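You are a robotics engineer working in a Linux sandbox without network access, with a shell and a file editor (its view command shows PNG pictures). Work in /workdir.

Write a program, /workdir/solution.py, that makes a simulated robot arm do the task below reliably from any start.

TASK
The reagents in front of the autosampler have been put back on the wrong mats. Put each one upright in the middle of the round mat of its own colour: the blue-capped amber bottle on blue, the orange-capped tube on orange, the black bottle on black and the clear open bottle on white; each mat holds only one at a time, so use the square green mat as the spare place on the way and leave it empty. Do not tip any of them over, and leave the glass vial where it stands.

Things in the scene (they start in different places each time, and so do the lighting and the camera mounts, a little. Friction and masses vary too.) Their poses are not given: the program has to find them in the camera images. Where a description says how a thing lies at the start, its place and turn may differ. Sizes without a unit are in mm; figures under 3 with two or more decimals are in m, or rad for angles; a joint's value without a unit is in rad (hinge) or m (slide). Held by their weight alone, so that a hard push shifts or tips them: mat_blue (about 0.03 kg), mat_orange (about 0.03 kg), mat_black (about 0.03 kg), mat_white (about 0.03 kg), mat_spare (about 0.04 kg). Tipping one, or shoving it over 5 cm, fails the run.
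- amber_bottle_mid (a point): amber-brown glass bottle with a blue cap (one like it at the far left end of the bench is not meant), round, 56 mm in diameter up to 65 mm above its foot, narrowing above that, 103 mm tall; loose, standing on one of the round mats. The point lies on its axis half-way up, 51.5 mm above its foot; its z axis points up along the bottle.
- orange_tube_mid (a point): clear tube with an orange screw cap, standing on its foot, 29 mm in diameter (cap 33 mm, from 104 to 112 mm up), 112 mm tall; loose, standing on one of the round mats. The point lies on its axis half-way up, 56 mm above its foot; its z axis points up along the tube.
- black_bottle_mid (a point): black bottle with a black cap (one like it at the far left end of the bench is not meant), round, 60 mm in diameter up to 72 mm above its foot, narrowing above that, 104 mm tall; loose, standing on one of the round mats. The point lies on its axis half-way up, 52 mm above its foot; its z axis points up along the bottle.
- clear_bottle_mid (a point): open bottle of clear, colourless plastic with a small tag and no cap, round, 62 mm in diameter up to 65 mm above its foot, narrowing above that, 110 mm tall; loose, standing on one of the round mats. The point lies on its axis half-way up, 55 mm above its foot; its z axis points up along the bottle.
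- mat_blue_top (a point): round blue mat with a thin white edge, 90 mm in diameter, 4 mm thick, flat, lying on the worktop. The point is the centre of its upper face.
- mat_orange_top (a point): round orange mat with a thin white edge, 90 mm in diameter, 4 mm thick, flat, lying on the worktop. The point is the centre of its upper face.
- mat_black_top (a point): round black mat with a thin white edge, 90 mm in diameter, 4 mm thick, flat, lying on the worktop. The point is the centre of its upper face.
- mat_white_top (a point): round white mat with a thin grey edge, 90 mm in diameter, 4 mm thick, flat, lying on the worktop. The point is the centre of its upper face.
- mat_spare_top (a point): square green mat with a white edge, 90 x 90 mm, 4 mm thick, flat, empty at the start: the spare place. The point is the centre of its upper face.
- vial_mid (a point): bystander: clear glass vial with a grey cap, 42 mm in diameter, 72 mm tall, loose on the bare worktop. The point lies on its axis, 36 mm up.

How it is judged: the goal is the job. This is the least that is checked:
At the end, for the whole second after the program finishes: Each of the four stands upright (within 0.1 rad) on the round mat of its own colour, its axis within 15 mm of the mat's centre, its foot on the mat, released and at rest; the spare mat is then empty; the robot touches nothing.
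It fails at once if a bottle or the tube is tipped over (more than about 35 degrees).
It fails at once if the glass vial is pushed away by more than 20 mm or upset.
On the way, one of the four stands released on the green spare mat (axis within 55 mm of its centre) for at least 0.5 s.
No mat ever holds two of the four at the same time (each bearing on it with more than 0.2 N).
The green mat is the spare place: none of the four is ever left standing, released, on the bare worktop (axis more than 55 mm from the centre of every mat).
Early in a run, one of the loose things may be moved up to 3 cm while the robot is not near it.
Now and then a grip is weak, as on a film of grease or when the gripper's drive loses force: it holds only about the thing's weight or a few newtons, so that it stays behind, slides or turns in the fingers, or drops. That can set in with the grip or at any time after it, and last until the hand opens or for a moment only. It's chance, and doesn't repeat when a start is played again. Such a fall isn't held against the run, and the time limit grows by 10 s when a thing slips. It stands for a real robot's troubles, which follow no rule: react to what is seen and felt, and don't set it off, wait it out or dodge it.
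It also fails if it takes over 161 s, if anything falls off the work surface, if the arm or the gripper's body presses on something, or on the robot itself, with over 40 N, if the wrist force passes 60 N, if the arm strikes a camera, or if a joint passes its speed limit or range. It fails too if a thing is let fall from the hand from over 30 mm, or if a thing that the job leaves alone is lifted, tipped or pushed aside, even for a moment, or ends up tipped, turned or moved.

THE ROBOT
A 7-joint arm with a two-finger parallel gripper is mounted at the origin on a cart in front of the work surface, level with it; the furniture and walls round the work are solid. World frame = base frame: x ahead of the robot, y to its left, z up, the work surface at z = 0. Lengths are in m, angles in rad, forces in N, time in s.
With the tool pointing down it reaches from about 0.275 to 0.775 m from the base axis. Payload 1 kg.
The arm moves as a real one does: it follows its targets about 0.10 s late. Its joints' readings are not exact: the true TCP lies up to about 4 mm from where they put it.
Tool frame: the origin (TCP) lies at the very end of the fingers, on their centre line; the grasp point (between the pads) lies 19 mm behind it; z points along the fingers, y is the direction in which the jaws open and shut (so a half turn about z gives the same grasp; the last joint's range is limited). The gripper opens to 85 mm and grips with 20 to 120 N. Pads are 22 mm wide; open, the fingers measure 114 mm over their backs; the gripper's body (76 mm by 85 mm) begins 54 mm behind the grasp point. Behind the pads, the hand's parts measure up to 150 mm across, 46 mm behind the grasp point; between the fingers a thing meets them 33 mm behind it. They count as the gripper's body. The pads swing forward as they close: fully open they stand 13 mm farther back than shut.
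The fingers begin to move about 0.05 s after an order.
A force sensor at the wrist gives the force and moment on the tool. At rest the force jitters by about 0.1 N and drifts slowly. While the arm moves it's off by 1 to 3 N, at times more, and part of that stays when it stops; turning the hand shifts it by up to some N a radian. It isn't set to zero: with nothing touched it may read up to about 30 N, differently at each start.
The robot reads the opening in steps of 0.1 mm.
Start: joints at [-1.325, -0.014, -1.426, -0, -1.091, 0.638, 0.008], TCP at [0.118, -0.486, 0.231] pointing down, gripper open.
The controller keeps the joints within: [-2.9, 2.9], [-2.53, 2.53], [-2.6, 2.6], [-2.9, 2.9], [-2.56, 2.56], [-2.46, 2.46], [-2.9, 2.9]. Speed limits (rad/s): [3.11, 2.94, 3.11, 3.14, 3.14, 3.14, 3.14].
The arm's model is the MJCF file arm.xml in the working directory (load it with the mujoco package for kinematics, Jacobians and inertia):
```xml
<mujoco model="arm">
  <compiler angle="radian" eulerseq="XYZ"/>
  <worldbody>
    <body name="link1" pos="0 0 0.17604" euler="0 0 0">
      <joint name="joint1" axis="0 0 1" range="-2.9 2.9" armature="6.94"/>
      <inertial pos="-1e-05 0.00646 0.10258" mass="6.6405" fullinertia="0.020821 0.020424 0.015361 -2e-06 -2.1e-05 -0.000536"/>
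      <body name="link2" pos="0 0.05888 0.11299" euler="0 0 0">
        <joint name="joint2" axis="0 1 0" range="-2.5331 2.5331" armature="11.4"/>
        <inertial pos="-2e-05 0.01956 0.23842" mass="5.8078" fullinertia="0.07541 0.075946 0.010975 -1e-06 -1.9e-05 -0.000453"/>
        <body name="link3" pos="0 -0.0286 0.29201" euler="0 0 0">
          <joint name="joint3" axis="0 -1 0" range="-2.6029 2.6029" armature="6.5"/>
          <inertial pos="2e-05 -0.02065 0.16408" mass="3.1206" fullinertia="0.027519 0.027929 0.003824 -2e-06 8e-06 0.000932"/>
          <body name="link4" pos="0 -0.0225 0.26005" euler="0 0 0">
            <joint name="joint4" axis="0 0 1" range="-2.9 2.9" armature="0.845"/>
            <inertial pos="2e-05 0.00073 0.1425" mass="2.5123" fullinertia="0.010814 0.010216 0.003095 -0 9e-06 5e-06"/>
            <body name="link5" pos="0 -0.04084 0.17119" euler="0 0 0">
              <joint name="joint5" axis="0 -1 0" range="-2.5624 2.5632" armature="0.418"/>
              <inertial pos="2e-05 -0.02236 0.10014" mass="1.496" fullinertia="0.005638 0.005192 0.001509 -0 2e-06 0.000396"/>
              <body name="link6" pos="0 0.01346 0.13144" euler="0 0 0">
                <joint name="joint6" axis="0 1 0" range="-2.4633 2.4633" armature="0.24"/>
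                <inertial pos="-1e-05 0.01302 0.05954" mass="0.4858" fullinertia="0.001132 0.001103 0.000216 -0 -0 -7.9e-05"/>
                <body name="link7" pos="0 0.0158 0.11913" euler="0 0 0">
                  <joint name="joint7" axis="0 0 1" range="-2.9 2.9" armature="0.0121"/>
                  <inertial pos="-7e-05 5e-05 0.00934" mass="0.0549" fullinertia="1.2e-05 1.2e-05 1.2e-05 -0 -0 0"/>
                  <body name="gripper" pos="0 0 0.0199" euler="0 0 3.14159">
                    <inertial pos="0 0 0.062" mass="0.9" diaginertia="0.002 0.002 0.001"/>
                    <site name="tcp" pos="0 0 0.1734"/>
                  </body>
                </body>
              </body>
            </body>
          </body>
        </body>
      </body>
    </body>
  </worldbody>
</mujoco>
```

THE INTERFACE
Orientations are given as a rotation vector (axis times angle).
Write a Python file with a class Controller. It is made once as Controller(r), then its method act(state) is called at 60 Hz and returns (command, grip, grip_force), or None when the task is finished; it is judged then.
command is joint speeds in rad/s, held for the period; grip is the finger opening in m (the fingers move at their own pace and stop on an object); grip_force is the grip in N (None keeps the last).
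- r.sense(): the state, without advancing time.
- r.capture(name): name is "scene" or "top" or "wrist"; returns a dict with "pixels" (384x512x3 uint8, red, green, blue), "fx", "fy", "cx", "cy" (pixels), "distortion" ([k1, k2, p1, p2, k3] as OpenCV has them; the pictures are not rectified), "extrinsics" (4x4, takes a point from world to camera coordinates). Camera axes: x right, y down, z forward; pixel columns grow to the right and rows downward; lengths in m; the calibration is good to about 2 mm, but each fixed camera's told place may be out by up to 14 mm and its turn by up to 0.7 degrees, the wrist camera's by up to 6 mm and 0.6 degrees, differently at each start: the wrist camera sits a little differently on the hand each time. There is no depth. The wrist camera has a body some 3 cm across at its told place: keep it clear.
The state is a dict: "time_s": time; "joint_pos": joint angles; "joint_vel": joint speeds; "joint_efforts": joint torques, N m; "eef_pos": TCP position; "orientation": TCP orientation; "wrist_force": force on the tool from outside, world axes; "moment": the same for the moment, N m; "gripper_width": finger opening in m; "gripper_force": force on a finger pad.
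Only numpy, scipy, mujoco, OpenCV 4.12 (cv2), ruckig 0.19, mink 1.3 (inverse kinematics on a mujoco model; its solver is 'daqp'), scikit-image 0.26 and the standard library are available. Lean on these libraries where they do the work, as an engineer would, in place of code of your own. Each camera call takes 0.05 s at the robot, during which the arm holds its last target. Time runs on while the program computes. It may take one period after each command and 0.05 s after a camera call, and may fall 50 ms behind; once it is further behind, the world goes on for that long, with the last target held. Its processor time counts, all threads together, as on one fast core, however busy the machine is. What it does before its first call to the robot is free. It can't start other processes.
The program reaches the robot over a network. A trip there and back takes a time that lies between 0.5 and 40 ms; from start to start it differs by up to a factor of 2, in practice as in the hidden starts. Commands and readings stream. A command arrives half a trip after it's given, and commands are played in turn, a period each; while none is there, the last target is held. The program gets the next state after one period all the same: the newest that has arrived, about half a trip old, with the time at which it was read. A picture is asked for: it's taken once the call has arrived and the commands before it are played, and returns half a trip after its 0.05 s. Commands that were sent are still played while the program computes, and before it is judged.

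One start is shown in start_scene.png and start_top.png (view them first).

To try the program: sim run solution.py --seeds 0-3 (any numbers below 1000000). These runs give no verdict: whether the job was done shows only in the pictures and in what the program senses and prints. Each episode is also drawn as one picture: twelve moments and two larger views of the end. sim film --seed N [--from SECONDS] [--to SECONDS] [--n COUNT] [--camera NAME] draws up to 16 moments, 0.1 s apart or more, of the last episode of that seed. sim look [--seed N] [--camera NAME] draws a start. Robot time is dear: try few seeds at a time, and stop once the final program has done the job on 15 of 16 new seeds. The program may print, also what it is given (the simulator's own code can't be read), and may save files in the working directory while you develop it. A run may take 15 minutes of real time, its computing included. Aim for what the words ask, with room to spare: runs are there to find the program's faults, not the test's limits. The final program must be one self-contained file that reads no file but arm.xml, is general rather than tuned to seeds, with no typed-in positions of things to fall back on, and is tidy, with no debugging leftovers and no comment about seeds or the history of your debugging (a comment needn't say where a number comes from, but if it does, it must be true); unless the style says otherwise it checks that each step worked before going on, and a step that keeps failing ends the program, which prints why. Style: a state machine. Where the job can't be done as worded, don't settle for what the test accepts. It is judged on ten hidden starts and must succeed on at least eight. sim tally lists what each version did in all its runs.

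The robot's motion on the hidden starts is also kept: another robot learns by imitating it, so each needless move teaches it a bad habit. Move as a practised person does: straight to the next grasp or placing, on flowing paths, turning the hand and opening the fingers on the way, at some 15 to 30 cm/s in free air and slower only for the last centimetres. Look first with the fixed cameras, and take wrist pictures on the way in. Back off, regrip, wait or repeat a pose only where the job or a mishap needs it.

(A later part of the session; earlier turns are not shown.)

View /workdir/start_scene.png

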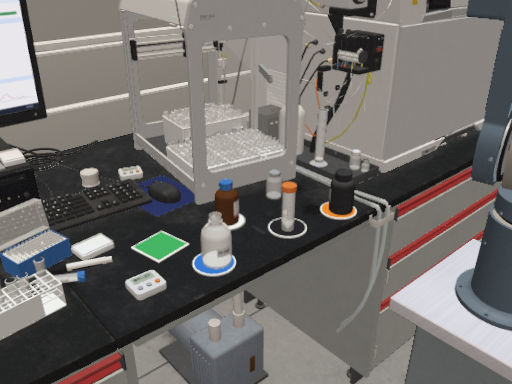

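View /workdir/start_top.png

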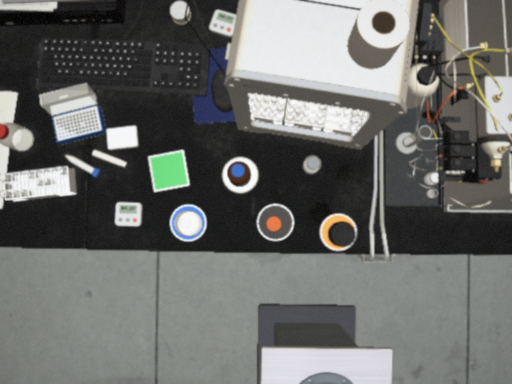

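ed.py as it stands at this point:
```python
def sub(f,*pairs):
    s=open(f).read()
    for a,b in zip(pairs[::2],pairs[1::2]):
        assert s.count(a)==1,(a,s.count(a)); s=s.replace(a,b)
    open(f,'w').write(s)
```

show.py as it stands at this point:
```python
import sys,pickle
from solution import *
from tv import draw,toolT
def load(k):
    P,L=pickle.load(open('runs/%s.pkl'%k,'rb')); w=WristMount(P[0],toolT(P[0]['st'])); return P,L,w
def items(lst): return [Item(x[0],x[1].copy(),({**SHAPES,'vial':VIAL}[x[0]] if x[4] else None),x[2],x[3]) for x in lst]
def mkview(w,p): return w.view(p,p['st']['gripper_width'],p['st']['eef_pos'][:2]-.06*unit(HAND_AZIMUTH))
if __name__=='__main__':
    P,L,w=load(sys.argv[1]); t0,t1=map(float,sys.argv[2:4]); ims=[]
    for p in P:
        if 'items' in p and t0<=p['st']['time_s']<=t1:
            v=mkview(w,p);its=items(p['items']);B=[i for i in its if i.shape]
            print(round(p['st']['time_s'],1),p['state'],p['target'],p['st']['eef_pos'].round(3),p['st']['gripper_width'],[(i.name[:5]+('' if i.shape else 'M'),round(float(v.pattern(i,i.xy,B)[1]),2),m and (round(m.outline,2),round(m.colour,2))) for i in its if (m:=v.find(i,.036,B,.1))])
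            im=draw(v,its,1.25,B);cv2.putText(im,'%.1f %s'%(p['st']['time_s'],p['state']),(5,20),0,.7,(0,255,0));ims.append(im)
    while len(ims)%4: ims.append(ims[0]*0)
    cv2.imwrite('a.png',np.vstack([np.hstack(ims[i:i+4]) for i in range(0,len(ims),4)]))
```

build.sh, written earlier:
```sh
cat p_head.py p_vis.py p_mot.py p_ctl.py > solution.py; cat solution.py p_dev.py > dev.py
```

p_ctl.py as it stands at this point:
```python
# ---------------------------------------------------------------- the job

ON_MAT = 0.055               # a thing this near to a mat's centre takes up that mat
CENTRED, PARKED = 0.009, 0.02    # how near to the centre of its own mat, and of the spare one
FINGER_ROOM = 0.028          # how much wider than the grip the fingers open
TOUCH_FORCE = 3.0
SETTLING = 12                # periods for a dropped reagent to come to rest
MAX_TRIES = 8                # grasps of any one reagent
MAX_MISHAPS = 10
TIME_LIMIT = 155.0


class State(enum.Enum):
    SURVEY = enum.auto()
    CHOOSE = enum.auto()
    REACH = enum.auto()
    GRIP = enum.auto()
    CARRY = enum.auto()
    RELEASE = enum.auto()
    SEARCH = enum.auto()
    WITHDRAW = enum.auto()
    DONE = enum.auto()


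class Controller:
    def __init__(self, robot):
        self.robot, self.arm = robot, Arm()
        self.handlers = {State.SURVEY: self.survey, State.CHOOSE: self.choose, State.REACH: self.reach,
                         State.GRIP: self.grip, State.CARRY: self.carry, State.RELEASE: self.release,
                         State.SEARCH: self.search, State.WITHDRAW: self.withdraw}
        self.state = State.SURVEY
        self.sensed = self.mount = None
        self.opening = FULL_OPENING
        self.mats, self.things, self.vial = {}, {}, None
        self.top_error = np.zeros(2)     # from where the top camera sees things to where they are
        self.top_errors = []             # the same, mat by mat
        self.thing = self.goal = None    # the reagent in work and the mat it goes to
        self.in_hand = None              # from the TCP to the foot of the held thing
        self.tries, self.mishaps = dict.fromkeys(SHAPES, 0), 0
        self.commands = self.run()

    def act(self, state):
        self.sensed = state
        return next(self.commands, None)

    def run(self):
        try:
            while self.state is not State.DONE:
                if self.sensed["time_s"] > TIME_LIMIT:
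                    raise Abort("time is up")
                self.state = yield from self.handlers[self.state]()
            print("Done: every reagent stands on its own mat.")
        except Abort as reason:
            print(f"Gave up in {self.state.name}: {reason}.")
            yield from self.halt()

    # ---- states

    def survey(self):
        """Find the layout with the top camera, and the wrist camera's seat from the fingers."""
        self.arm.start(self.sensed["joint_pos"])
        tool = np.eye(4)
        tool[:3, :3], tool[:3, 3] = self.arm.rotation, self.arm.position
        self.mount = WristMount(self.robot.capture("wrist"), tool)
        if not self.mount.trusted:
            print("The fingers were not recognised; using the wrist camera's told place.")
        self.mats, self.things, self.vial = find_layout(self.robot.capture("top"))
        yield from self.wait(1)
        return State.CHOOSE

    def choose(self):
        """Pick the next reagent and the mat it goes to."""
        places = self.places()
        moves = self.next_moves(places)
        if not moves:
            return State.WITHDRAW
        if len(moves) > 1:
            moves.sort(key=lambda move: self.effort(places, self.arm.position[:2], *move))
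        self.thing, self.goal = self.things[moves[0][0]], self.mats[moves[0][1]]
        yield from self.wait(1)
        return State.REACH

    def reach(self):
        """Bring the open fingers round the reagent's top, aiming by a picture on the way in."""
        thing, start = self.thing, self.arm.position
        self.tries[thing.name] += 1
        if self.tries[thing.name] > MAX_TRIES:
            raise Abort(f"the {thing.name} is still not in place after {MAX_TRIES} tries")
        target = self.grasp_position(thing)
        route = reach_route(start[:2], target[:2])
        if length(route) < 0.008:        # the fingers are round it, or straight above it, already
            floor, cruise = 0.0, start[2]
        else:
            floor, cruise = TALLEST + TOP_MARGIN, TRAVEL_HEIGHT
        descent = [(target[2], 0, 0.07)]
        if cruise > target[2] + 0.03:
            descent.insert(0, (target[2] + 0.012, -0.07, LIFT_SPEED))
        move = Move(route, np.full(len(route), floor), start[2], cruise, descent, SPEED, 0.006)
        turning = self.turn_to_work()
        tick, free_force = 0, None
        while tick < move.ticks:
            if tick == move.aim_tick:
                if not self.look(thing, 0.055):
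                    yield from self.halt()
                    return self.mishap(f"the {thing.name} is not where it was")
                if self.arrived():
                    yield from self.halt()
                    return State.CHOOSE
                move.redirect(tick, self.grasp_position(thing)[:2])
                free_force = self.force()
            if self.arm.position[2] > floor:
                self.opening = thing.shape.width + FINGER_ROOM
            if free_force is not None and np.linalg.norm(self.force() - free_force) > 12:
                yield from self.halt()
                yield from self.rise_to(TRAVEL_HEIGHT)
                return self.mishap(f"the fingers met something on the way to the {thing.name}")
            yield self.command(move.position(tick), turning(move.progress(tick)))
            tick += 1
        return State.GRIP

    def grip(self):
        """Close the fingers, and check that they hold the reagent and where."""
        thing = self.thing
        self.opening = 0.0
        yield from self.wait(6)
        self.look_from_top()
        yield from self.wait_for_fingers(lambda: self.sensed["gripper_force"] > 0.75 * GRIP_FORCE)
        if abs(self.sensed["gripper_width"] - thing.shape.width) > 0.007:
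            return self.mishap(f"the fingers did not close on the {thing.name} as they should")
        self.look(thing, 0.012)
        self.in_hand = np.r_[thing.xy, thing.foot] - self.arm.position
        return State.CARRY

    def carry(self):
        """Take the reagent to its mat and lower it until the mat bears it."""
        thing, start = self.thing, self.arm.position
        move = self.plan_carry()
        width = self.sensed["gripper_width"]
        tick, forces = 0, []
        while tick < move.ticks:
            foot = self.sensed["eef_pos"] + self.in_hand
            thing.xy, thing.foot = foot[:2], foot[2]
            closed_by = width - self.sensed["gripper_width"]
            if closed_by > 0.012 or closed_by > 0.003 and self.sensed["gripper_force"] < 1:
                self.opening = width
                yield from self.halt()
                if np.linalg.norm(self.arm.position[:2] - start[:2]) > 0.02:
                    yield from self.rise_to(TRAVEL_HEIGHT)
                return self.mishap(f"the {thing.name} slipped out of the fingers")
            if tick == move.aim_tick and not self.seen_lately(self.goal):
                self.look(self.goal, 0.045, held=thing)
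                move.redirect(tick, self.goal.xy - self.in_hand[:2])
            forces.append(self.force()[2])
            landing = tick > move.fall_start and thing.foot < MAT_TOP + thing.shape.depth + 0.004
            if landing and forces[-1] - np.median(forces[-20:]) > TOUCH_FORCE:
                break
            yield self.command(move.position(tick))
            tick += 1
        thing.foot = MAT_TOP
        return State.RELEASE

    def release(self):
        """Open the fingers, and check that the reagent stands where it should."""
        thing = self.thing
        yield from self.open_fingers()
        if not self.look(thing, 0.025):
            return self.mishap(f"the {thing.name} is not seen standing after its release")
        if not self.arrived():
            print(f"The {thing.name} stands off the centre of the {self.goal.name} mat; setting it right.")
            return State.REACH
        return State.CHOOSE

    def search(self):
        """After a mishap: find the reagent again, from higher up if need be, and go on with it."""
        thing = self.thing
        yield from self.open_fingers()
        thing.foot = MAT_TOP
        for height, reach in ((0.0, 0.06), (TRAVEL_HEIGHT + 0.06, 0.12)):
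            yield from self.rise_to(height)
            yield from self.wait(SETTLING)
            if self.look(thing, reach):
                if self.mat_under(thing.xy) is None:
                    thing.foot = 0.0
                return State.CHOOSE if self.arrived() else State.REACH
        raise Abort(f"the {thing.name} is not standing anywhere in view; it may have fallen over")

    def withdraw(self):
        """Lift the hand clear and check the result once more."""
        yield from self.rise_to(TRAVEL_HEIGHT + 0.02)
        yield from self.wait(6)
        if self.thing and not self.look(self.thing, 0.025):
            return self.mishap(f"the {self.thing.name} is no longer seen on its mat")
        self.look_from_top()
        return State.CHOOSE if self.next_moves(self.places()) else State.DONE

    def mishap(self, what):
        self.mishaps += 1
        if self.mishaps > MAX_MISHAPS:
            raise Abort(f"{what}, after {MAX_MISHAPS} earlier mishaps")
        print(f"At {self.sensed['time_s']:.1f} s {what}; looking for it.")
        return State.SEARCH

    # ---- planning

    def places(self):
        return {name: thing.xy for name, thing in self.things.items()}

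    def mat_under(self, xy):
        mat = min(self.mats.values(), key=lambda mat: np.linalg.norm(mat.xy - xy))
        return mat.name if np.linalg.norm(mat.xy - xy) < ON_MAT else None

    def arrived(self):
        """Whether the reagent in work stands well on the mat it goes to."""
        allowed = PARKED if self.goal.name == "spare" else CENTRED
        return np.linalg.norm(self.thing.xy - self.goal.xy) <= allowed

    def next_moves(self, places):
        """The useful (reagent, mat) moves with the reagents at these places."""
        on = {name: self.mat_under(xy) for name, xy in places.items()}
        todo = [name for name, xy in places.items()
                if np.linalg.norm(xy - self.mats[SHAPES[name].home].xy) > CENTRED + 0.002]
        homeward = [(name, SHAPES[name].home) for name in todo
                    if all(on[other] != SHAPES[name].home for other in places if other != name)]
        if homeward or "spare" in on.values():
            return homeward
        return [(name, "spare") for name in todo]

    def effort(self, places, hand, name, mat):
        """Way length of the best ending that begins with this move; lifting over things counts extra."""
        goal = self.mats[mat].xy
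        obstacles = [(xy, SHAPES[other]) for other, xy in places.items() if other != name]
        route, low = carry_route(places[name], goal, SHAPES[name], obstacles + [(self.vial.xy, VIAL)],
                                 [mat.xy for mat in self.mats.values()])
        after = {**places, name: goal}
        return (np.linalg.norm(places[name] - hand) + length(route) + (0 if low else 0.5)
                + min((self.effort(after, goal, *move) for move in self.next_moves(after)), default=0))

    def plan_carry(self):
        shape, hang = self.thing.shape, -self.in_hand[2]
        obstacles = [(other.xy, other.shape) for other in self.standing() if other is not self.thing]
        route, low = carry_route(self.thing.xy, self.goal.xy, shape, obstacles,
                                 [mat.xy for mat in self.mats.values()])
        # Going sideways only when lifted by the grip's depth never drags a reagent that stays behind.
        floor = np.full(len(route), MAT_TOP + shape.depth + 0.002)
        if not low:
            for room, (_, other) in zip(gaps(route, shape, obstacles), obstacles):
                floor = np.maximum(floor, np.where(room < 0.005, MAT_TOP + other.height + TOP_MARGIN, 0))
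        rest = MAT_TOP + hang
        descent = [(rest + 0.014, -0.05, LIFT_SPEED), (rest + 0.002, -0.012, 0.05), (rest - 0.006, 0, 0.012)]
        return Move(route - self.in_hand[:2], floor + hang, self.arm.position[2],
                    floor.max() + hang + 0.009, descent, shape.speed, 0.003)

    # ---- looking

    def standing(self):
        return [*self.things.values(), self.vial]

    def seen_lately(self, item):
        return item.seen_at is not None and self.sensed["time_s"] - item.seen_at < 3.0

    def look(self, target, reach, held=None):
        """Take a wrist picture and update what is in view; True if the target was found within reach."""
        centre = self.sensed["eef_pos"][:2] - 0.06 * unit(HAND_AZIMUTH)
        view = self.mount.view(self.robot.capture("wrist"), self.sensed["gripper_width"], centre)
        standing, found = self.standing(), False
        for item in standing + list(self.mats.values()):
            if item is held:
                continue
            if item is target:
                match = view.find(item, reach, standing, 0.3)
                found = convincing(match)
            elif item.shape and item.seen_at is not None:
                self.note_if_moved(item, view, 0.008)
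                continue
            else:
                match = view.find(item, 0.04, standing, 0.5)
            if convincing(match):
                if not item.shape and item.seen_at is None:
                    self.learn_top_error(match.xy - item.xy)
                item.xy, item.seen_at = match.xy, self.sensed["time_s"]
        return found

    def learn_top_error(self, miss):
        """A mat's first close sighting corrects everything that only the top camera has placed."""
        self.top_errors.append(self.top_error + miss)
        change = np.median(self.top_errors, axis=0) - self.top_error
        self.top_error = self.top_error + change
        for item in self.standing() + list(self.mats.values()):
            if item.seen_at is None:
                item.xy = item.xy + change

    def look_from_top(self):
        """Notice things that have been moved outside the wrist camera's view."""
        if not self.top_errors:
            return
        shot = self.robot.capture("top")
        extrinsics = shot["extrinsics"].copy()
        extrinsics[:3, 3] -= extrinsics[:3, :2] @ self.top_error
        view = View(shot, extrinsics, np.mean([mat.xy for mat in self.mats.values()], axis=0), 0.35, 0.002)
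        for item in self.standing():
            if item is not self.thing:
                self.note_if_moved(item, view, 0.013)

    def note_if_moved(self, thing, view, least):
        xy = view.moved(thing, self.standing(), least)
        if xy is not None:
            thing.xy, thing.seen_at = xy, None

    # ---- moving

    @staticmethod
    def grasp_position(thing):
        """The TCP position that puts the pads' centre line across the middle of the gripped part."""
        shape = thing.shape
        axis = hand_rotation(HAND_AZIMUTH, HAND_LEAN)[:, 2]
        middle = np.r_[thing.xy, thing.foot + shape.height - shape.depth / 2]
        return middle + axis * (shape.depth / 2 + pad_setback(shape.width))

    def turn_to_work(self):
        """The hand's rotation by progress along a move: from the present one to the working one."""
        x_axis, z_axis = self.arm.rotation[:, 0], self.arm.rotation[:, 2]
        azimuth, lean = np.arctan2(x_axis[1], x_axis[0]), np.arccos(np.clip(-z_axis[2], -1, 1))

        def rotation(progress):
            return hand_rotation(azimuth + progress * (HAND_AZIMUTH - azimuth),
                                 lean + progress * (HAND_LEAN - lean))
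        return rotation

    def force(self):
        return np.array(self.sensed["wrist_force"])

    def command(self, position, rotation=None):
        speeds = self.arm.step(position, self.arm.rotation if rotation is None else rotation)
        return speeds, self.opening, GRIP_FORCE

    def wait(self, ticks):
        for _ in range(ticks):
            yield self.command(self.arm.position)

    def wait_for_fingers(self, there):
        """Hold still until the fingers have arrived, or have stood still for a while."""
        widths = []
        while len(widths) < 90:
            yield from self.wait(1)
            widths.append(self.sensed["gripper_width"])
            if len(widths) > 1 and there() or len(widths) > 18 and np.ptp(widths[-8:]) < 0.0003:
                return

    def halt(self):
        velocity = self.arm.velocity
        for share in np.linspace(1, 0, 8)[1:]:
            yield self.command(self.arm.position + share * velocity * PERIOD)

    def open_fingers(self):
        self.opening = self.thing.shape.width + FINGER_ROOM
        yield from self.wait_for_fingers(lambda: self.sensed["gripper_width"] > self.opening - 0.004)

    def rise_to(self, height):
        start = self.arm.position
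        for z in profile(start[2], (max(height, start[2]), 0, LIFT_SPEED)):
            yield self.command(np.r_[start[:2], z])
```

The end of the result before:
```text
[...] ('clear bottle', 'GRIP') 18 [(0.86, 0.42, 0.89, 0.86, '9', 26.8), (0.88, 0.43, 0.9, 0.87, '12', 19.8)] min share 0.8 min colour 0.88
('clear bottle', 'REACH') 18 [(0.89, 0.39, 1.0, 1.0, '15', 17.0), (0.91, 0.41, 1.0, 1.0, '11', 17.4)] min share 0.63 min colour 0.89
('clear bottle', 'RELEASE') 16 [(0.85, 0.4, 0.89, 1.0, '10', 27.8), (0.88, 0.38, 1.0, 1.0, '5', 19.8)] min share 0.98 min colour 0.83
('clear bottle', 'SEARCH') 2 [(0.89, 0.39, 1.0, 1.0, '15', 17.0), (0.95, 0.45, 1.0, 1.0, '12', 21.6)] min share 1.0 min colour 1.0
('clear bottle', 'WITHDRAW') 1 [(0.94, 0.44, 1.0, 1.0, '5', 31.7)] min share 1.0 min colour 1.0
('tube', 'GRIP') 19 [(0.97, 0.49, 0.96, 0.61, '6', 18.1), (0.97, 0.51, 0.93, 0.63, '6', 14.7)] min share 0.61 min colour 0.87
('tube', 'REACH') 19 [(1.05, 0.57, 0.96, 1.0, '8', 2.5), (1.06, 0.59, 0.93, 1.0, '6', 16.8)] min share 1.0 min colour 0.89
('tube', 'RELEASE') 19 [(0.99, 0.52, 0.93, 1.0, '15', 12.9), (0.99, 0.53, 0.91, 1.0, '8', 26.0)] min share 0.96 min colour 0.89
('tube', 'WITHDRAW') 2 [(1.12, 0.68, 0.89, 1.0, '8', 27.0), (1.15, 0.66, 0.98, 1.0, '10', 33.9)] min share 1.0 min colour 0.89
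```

```bash
cd /workdir; python - <<'E'
from ed import sub
sub('p_ctl.py','''        todo = [name for name, xy in places.items()
                if np.linalg.norm(xy - self.mats[SHAPES[name].home].xy) > CENTRED + 0.002]
''','''        todo = self.misplaced(places)
''','''    def next_moves(''','''    def misplaced(self, places):
        return [name for name, xy in places.items()
                if np.linalg.norm(xy - self.mats[SHAPES[name].home].xy) > CENTRED + 0.002]

    def next_moves(''','''        if not moves:
            return State.WITHDRAW
''','''        if not self.misplaced(places):
            return State.WITHDRAW
        if not moves:
            raise Abort("no mat is free for the reagents that are left")
''','self.next_moves(self.places()) else','self.misplaced(self.places()) else')
E
sh build.sh; sim run dev.py --seeds 11,13,15-20 | grep -v drawn
```

```text
seed 11: ran (28.64 s, 0.13 s of it while the program computed)
  peaks (forces smoothed over 0.04 s; joint_speed as a share of its limit): {'wrist_N': 15.65, 'joint_speed': 0.35}
  printed:
    Done: every reagent stands on its own mat.
    top_err [19.  6.] final {'amber bottle': 6.1, 'tube': 5.2, 'black bottle': 3.9, 'clear bottle': 4.4}
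    carries bla 4s w40>40 dz0 f23 | tub 9s w31>31 dz3 f4 | cle 15s w32>32 dz0 f22 | amb 20s w32>32 dz1 f22 | bla 24s w40>40 dz0 f23
    log 17
seed 13: ran (36.24 s, 0.1 s of it while the program computed)
  peaks (forces smoothed over 0.04 s; joint_speed as a share of its limit): {'wrist_N': 20.16, 'joint_speed': 0.38}
  printed:
    At 4.3 s the amber bottle slipped out of the fingers; looking for it.
    Done: every reagent stands on its own mat.
    top_err [-18.  -7.] final {'amber bottle': 0.3, 'tube': 1.3, 'black bottle': 0.6, 'clear bottle': 2.1}
    carries amb 4s w32>17 dz23 f0 | amb 6s w32>32 dz-0 f22 | cle 12s w33>33 dz1 f22 | amb 17s w32>31 dz0 f21 | tub 22s w31>31 dz-0 f24 | bla 27s w40>40 dz0 f23 | tub 31s w31>31 dz0 f24
    log 20
seed 15: ran (33.05 s, 0.15 s of it while the program computed)
  peaks (forces smoothed over 0.04 s; joint_speed as a share of its limit): {'wrist_N': 24.98, 'joint_speed': 0.4}
  printed:
      8.4 GRIP jump [('clear bottle', [-7.0, 5.0])]
    The clear bottle stands off the centre of the white mat; setting it right.
      10.8 REACH jump [('clear bottle', [-32.0, 20.0])]
    At 12.1 s the fingers did not close on the clear bottle as they should; looking for it.
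      12.8 SEARCH jump [('clear bottle', [31.0, -20.0])]
      27.4 REACH jump [('amber bottle', [-2.0, -7.0])]
      30.6 RELEASE jump [('amber bottle', [-8.0, -3.0]), ('blackM', [6.0, 4.0])]
    Done: every reagent stands on its own mat.
    top_err [ 0. -5.] final {'amber bottle': 8.0, 'tube': 6.4, 'black bottle': 1.2, 'clear bottle': 4.7}
    carries amb 4s w32>32 dz1 f22 | cle 8s w32>31 dz1 f21 | cle 14s w32>31 dz1 f21 | tub 19s w31>31 dz0 f20 | bla 24s w40>40 dz0 f23 | amb 29s w32>32 dz1 f22
    log 19
seed 16: ran (32.9 s, 0.15 s of it while the program computed)
  peaks (forces smoothed over 0.04 s; joint_speed as a share of its limit): {'wrist_N': 16.65, 'joint_speed': 0.37}
  printed:
    Done: every reagent stands on its own mat.
    top_err [11. 14.] final {'amber bottle': 1.5, 'tube': 1.3, 'black bottle': 2.7, 'clear bottle': 2.3}
    carries cle 4s w32>32 dz0 f22 | amb 8s w32>32 dz0 f22 H | cle 15s w33>32 dz0 f22 | bla 19s w40>39 dz1 f19 | tub 24s w31>31 dz0 f24 | bla 28s w40>39 dz0 f23
    log 18
seed 17: ran (32.19 s, 0.12 s of it while the program computed)
  peaks (forces smoothed over 0.04 s; joint_speed as a share of its limit): {'wrist_N': 8.36, 'joint_speed': 0.33}
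  printed:
    Done: every reagent stands on its own mat.
    top_err [15. -7.] final {'amber bottle': 0.6, 'tube': 0.8, 'black bottle': 2.0, 'clear bottle': 1.8}
    carries amb 4s w32>32 dz0 f23 | bla 9s w40>40 dz0 f23 | amb 14s w32>32 dz0 f23 | cle 19s w33>33 dz0 f22 | tub 23s w31>31 dz0 f24 | cle 28s w33>33 dz1 f22
    log 21
seed 18: ran (27.48 s, 0.12 s of it while the program computed)
  peaks (forces smoothed over 0.04 s; joint_speed as a share of its limit): {'wrist_N': 27.05, 'joint_speed': 0.29}
  printed:
    Done: every reagent stands on its own mat.
    top_err [-4. -7.] final {'amber bottle': 1.2, 'tube': 2.8, 'black bottle': 0.4, 'clear bottle': 1.6}
    carries bla 5s w40>40 dz0 f23 | amb 10s w33>28 dz7 f3 | cle 14s w33>33 dz0 f22 | tub 19s w31>31 dz3 f5 | bla 23s w40>40 dz0 f23
    log 22
seed 19: ran (36.63 s, 0.17 s of it while the program computed)
  peaks (forces smoothed over 0.04 s; joint_speed as a share of its limit): {'wrist_N': 25.81, 'joint_speed': 0.26}
  printed:
      18.8 REACH jump [('blueM', [5.0, -5.0])]
      22.0 CARRY jump [('blueM', [-3.0, -7.0])]
      25.1 REACH jump [('blueM', [6.0, 9.0])]
    Done: every reagent stands on its own mat.
    top_err [-11. -12.] final {'amber bottle': 5.6, 'tube': 1.0, 'black bottle': 4.5, 'clear bottle': 7.1}
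    carries tub 4s w31>31 dz0 f24 | bla 10s w40>39 dz1 f24 | tub 14s w31>31 dz0 f24 | amb 20s w32>31 dz0 f20 H | cle 26s w33>32 dz0 f22 | amb 32s w32>32 dz0 f23
    log 23
seed 20: ran (30.01 s, 0.16 s of it while the program computed)
  peaks (forces smoothed over 0.04 s; joint_speed as a share of its limit): {'wrist_N': 9.69, 'joint_speed': 0.31}
  printed:
    The fingers were not recognised; using the wrist camera's told place.
    Done: every reagent stands on its own mat.
    top_err [ 6. 15.] final {'amber bottle': 1.5, 'tube': 1.0, 'black bottle': 0.6, 'clear bottle': 1.8}
    carries cle 4s w32>32 dz0 f22 | amb 10s w32>32 dz0 f22 | bla 14s w41>40 dz0 f23 | tub 19s w31>31 dz0 f24 | cle 24s w33>33 dz0 f22 H
    log 24
8 run
```

```bash
cd /workdir; python show.py 19 7 13; cat > cal.py <<'E'
from show import *
ims=[]
for k in sys.argv[1:]:
    P,L,w=load(k);p=P[0];told=p['extrinsics']@toolT(p['st']);g=project(p,transform(told,HEEL_CORNERS));s=np.array([w.heel_corner(p,x) for x in g])
    print(k,w.trusted,(w.correction[:3,3]*1e3).round(1),np.degrees(Rotation.from_matrix(w.correction[:3,:3]).as_rotvec()).round(2),(s-g).ravel().round(1),p['st']['gripper_width'])
    im=p['pixels'][...,::-1].copy()
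    for x in s: cv2.circle(im,tuple(x.round().astype(int)),1,(0,0,255),-1)
    ims.append(cv2.resize(np.hstack([im[270:,110:210],im[270:,412:]]),None,fx=2.4,fy=2.4))
cv2.imwrite('b.png',np.vstack([np.hstack(ims[i:i+4]) for i in range(0,len(ims),4)]))
E
python cal.py {17..24}
```

View /workdir/a.png

View /workdir/b.png

```text
7.3 REACH clear bottle [0.55  0.129 0.161] 0.059976 [('amber', 0.29, (0.66, 0.94)), ('tube', 0.22, (0.64, 0.0)), ('clear', 1.0, (0.4, 0.9)), ('vial', 0.69, (0.65, 0.98)), ('blackM', 0.64, (0.51, 1.0)), ('orangM', 0.65, (0.64, 0.99)), ('whiteM', 0.72, (0.61, 0.99)), ('spareM', 0.35, (0.49, 0.97))]
8.4 GRIP clear bottle [0.594 0.093 0.098] 0.032004 [('clear', 0.92, (0.43, 0.95)), ('vial', 0.87, (0.56, 0.95)), ('blackM', 0.12, (0.86, 1.0)), ('orangM', 0.45, (0.86, 1.0)), ('whiteM', 0.32, (0.81, 1.0))]
10.8 RELEASE clear bottle [ 0.482 -0.063  0.097] 0.056952 [('clear', 1.0, (0.37, 0.95)), ('vial', 0.96, (0.51, 0.95)), ('whiteM', 0.66, (0.61, 0.94))]
10.8 REACH clear bottle [ 0.482 -0.063  0.097] 0.056952 [('clear', 1.0, (0.3, 1.0)), ('vial', 0.95, (0.51, 0.95))]
12.8 SEARCH clear bottle [ 0.45  -0.042  0.098] 0.059976 [('clear', 1.0, (0.36, 1.0)), ('vial', 0.32, (0.7, 1.0)), ('orangM', 0.2, (0.79, 1.0)), ('whiteM', 0.68, (0.56, 0.94))]
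17 True [1.2 4.2 3.3] [-0.03  0.07  0.19] [ 7.3 10.6 -2.2 12. ] 0.085428
18 True [-1.3  4.1 -1.9] [-0.04  0.05  0.18] [-6.6 16.6 -1.3 18. ] 0.085428
19 True [-5.4  0.2 -3.3] [-0.01 -0.06  0.01] [-23.7   4.6 -13.3   5. ] 0.085428
20 True [ 2.6  1.4 -2.3] [-0.02  0.07  0.09] [ 7.4  7.6 13.8  8. ] 0.085428
21 True [-1.3 -2.1 -4.7] [0.01 0.09 0.28] [-9.6 -3.4  4.8 -1. ] 0.085428
22 True [ 0.7  4.8 -2.4] [-0.05  0.09  0.21] [ 0.4 19.6  6.8 21. ] 0.085428
23 True [-3.2  2.   0.6] [-0.02  0.05  0.27] [-10.7   5.6 -12.3   8. ] 0.085428
24 False [0. 0. 0.] [0. 0. 0.] [ 18.3 -42.4 -34.3 -42. ] 0.085428
```

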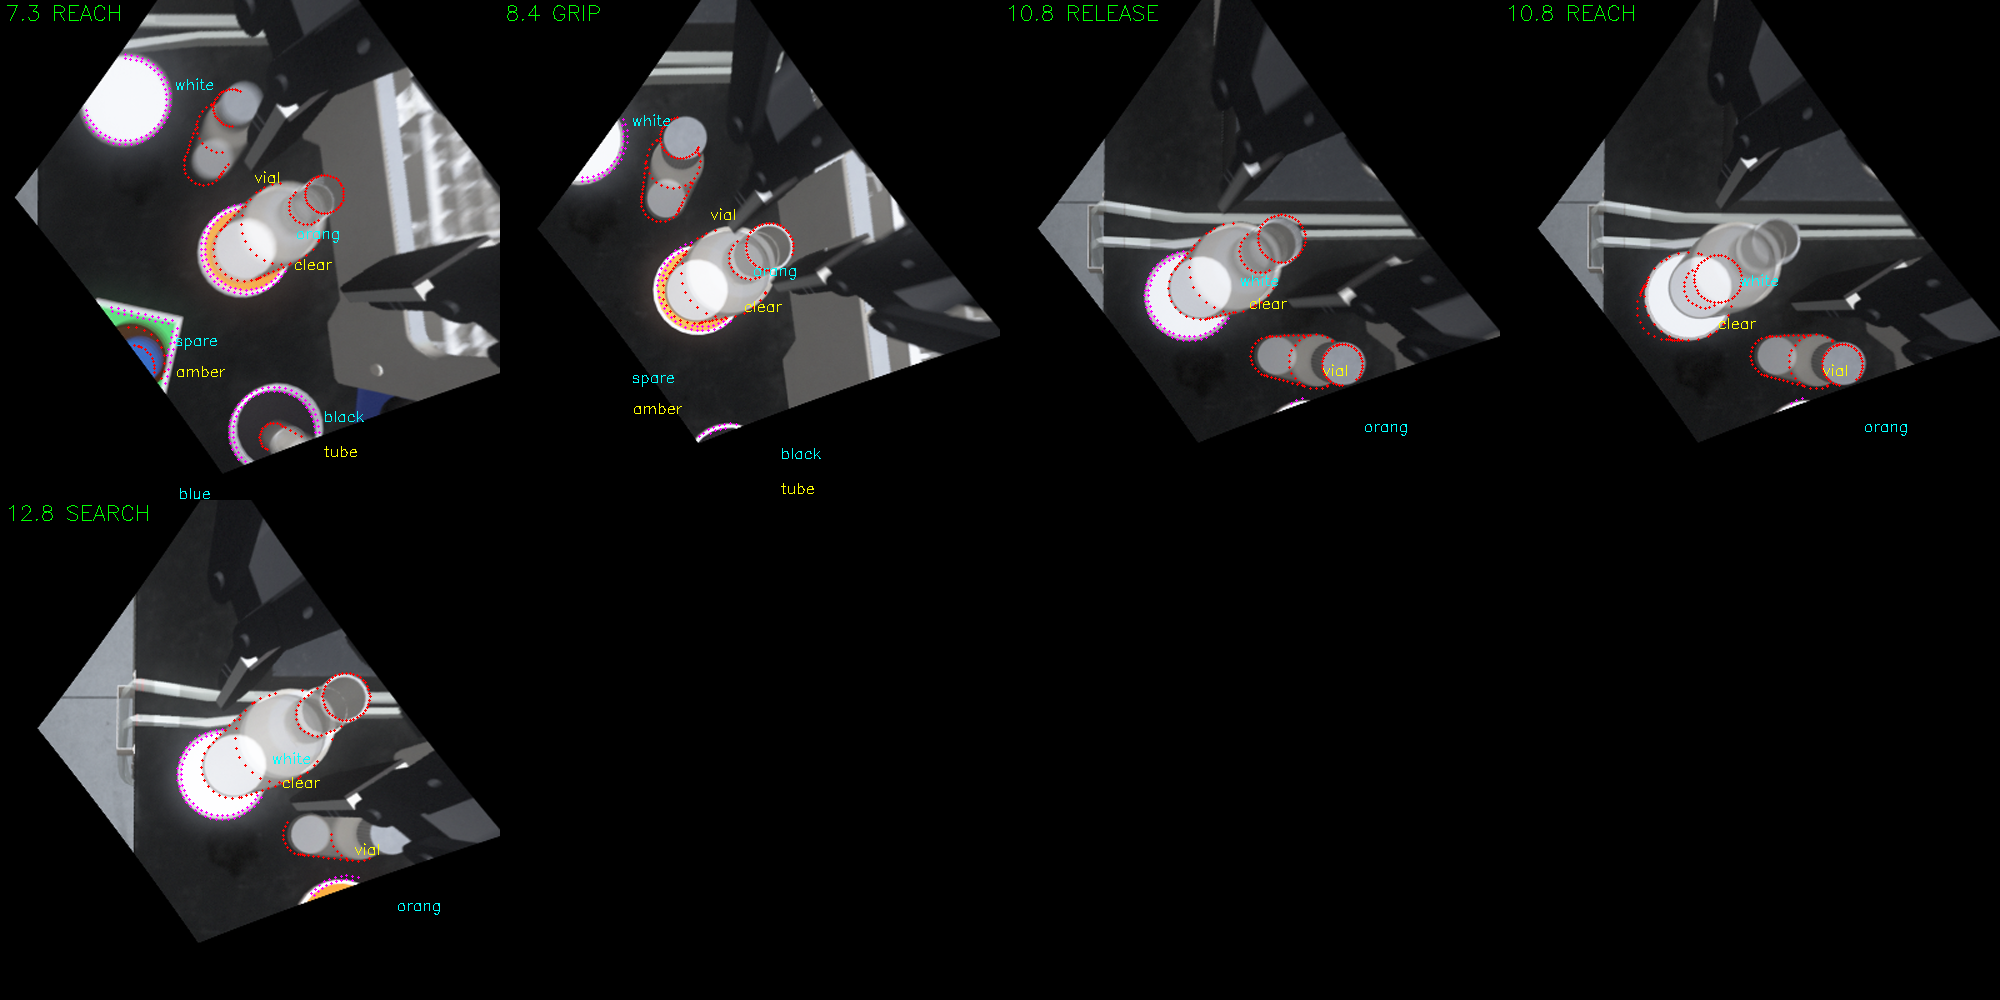

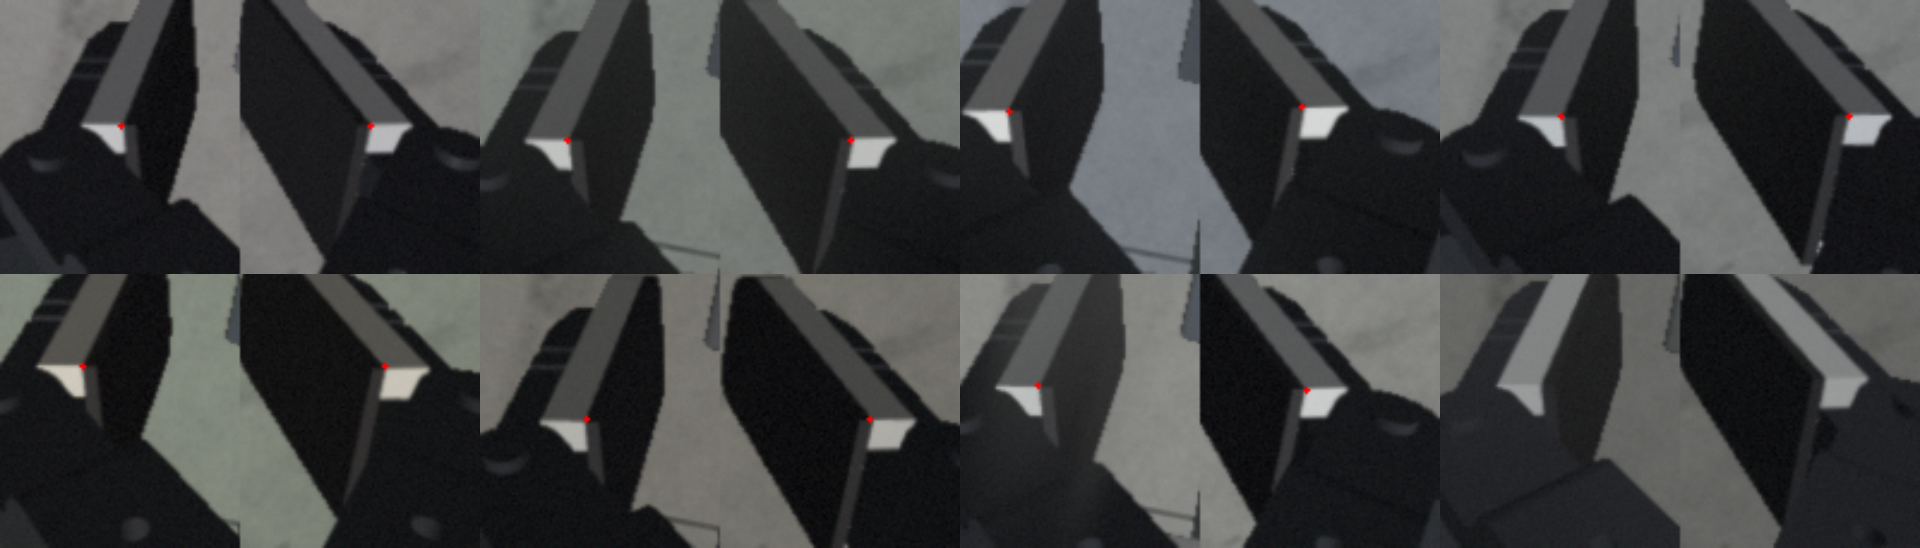

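```bash
cd /workdir; cat > ba.py <<'E'
from show import *
from scipy.ndimage import map_coordinates
def rim_points(v,mat,B):
    pat,sh=v.pattern(mat,mat.xy,B)
    r=np.linalg.norm(pat.edges[:,:2]-mat.xy,axis=1);n=pat.normals[r>.044]
    if len(n)<14: return None
    rr=np.arange(.039,.052,.0002);g=v.image.astype('f4').min(2)
    pts=(mat.xy+n[:,None]*rr[:,None]-v.origin)/v.step
    I=map_coordinates(g,[pts[...,1],pts[...,0]],order=1);d=-np.gradient(cv2.GaussianBlur(I,(9,1),2),axis=1)
    k=d.argmax(1);ok=(d.max(1)>3)&(k>2)&(k<len(rr)-3)
    return (mat.xy+n*rr[k][:,None])[ok]
for k in sys.argv[1:]:
    P,L,w=load(k);obs=[];names=list(MAT_COLOURS);sc=[]
    for p in P:
        if 'items' not in p: continue
        v=mkview(w,p);its=items(p['items']);B=its[:5]
        for m in its[5:]:
            if m.name in('spare','white'): continue
            x=v.find(m,.015,B,.3)
            if not convincing(x): continue
            m.xy=x.xy;q=rim_points(v,m,B)
            if q is None or len(q)<12: continue
            E=w.correction@p['extrinsics'];c=transform(E,np.c_[q,np.full(len(q),MAT_TOP)]);obs.append((names.index(m.name),E,c/c[:,2:],m.xy,p['state']))
    xy0=np.array([np.mean([o[3] for o in obs if o[0]==i] or [[0,0]],0) for i in range(4)])
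    def res(x,mask):
        a=x[8:]*mask;out=[]
        for i,E,c,_,_ in obs:
            T=np.linalg.inv(E);c=c*[1+a[4],1+a[4],1];d=Rotation.from_rotvec(a[:3]).apply(c)@T[:3,:3].T;o=T[:3,3]+[0,0,a[3]]
            q=(o+d*((MAT_TOP-o[2])/d[:,2:]))[:,:2];out.append(np.linalg.norm(q-x[2*i:2*i+2],axis=1)-.045-a[5])
        return np.concatenate(out+[x[8:]*1e-3])*1e3
    s=''
    for mask in ([0,0,0,0,0,1],[0,0,0,1,0,1],[1,1,1,1,0,1],[1,1,1,1,1,1]):
        f=least_squares(res,np.r_[xy0.ravel(),np.zeros(6)],args=(np.array(mask),),loss='soft_l1',f_scale=.5,x_scale=.01)
        a=f.x[8:];s+=' | %.2f'%np.abs(f.fun).mean()+(' rot%s'%np.degrees(a[:3]).round(2) if mask[0] else '')+(' dz%.1f'%(a[3]*1e3) if mask[3] else '')+(' f%.1f%%'%(a[4]*100) if mask[4] else '')+' dr%.1f'%(a[5]*1e3)
    print(k,len(obs),(w.correction[:3,3]*1e3).round(1),round(P[0]['fx'],1),s)
E
python ba.py 3 6 8 12 {17..24}
```

```text
3 26 [-4.   2.7 -0.1] 385.4  | 0.41 dr-0.2 | 0.35 dz1.4 dr-0.0 | 0.20 rot[ 0.49 -0.25  0.25] dz2.4 dr-0.1 | 0.20 rot[ 0.49 -0.24  0.24] dz3.0 f-0.3% dr-0.1
6 50 [-0.2 -2.1  4.2] 385.4  | 0.55 dr0.1 | 0.49 dz1.4 dr0.2 | 0.24 rot[ 0.47 -0.27  0.33] dz2.4 dr0.2 | 0.24 rot[ 0.47 -0.26  0.33] dz2.2 f0.1% dr0.2
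8 30 [-2.3  2.1 -0.5] 385.4  | 0.56 dr0.1 | 0.52 dz1.2 dr0.2 | 0.39 rot[ 0.27 -0.63  0.  ] dz1.6 dr0.2 | 0.39 rot[ 0.23 -0.65  0.01] dz2.5 f-0.4% dr0.1
12 46 [ 2.1  0.9 -1.3] 385.4  | 0.74 dr0.1 | 0.66 dz1.7 dr0.2 | 0.46 rot[-0.13 -0.23  0.46] dz1.5 dr0.2 | 0.46 rot[-0.12 -0.23  0.46] dz2.0 f-0.2% dr0.2
17 25 [1.2 4.2 3.3] 385.4  | 1.35 dr0.6 | 1.24 dz2.9 dr0.7 | 1.03 rot[-0.01 -0.68  0.44] dz2.0 dr0.6 | 1.03 rot[ 0.02 -0.7   0.46] dz3.7 f-0.6% dr0.6
18 29 [-1.3  4.1 -1.9] 385.4  | 0.57 dr0.1 | 0.53 dz1.0 dr0.3 | 0.25 rot[ 0.45 -0.29  0.34] dz2.5 dr0.2 | 0.25 rot[ 0.45 -0.29  0.34] dz2.6 f-0.0% dr0.2
19 25 [-5.4  0.2 -3.3] 385.4  | 1.15 dr0.4 | 1.15 dz-0.1 dr0.4 | 1.02 rot[ 0.6  -0.09  0.17] dz2.0 dr0.3 | 1.02 rot[ 0.63 -0.09  0.18] dz0.8 f0.5% dr0.3
20 39 [ 2.6  1.4 -2.3] 385.4  | 0.54 dr0.1 | 0.38 dz2.0 dr0.2 | 0.28 rot[-0.11 -0.33  0.2 ] dz1.5 dr0.2 | 0.28 rot[-0.11 -0.33  0.2 ] dz1.6 f-0.1% dr0.2
21 33 [-1.3 -2.1 -4.7] 385.4  | 0.40 dr-0.1 | 0.31 dz1.5 dr0.0 | 0.21 rot[ 0.33 -0.28  0.16] dz2.2 dr-0.0 | 0.21 rot[ 0.34 -0.27  0.16] dz2.6 f-0.2% dr-0.0
22 29 [ 0.7  4.8 -2.4] 385.4  | 0.69 dr0.1 | 0.61 dz1.6 dr0.3 | 0.60 rot[-0.02 -0.08  0.09] dz1.5 dr0.3 | 0.60 rot[-0.02 -0.09  0.09] dz1.7 f-0.1% dr0.3
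23 36 [-3.2  2.   0.6] 385.4  | 1.51 dr0.5 | 1.36 dz2.9 dr0.6 | 1.34 rot[-0.34  0.23  0.12] dz2.4 dr0.8 | 1.32 rot[-0.41  0.23  0.12] dz-3.1 f2.1% dr0.7
24 28 [0. 0. 0.] 385.4  | 0.65 dr0.2 | 0.62 dz-1.0 dr0.1 | 0.24 rot[0.56 0.13 0.39] dz0.5 dr0.1 | 0.24 rot[0.54 0.14 0.39] dz0.0 f0.2% dr0.1
```

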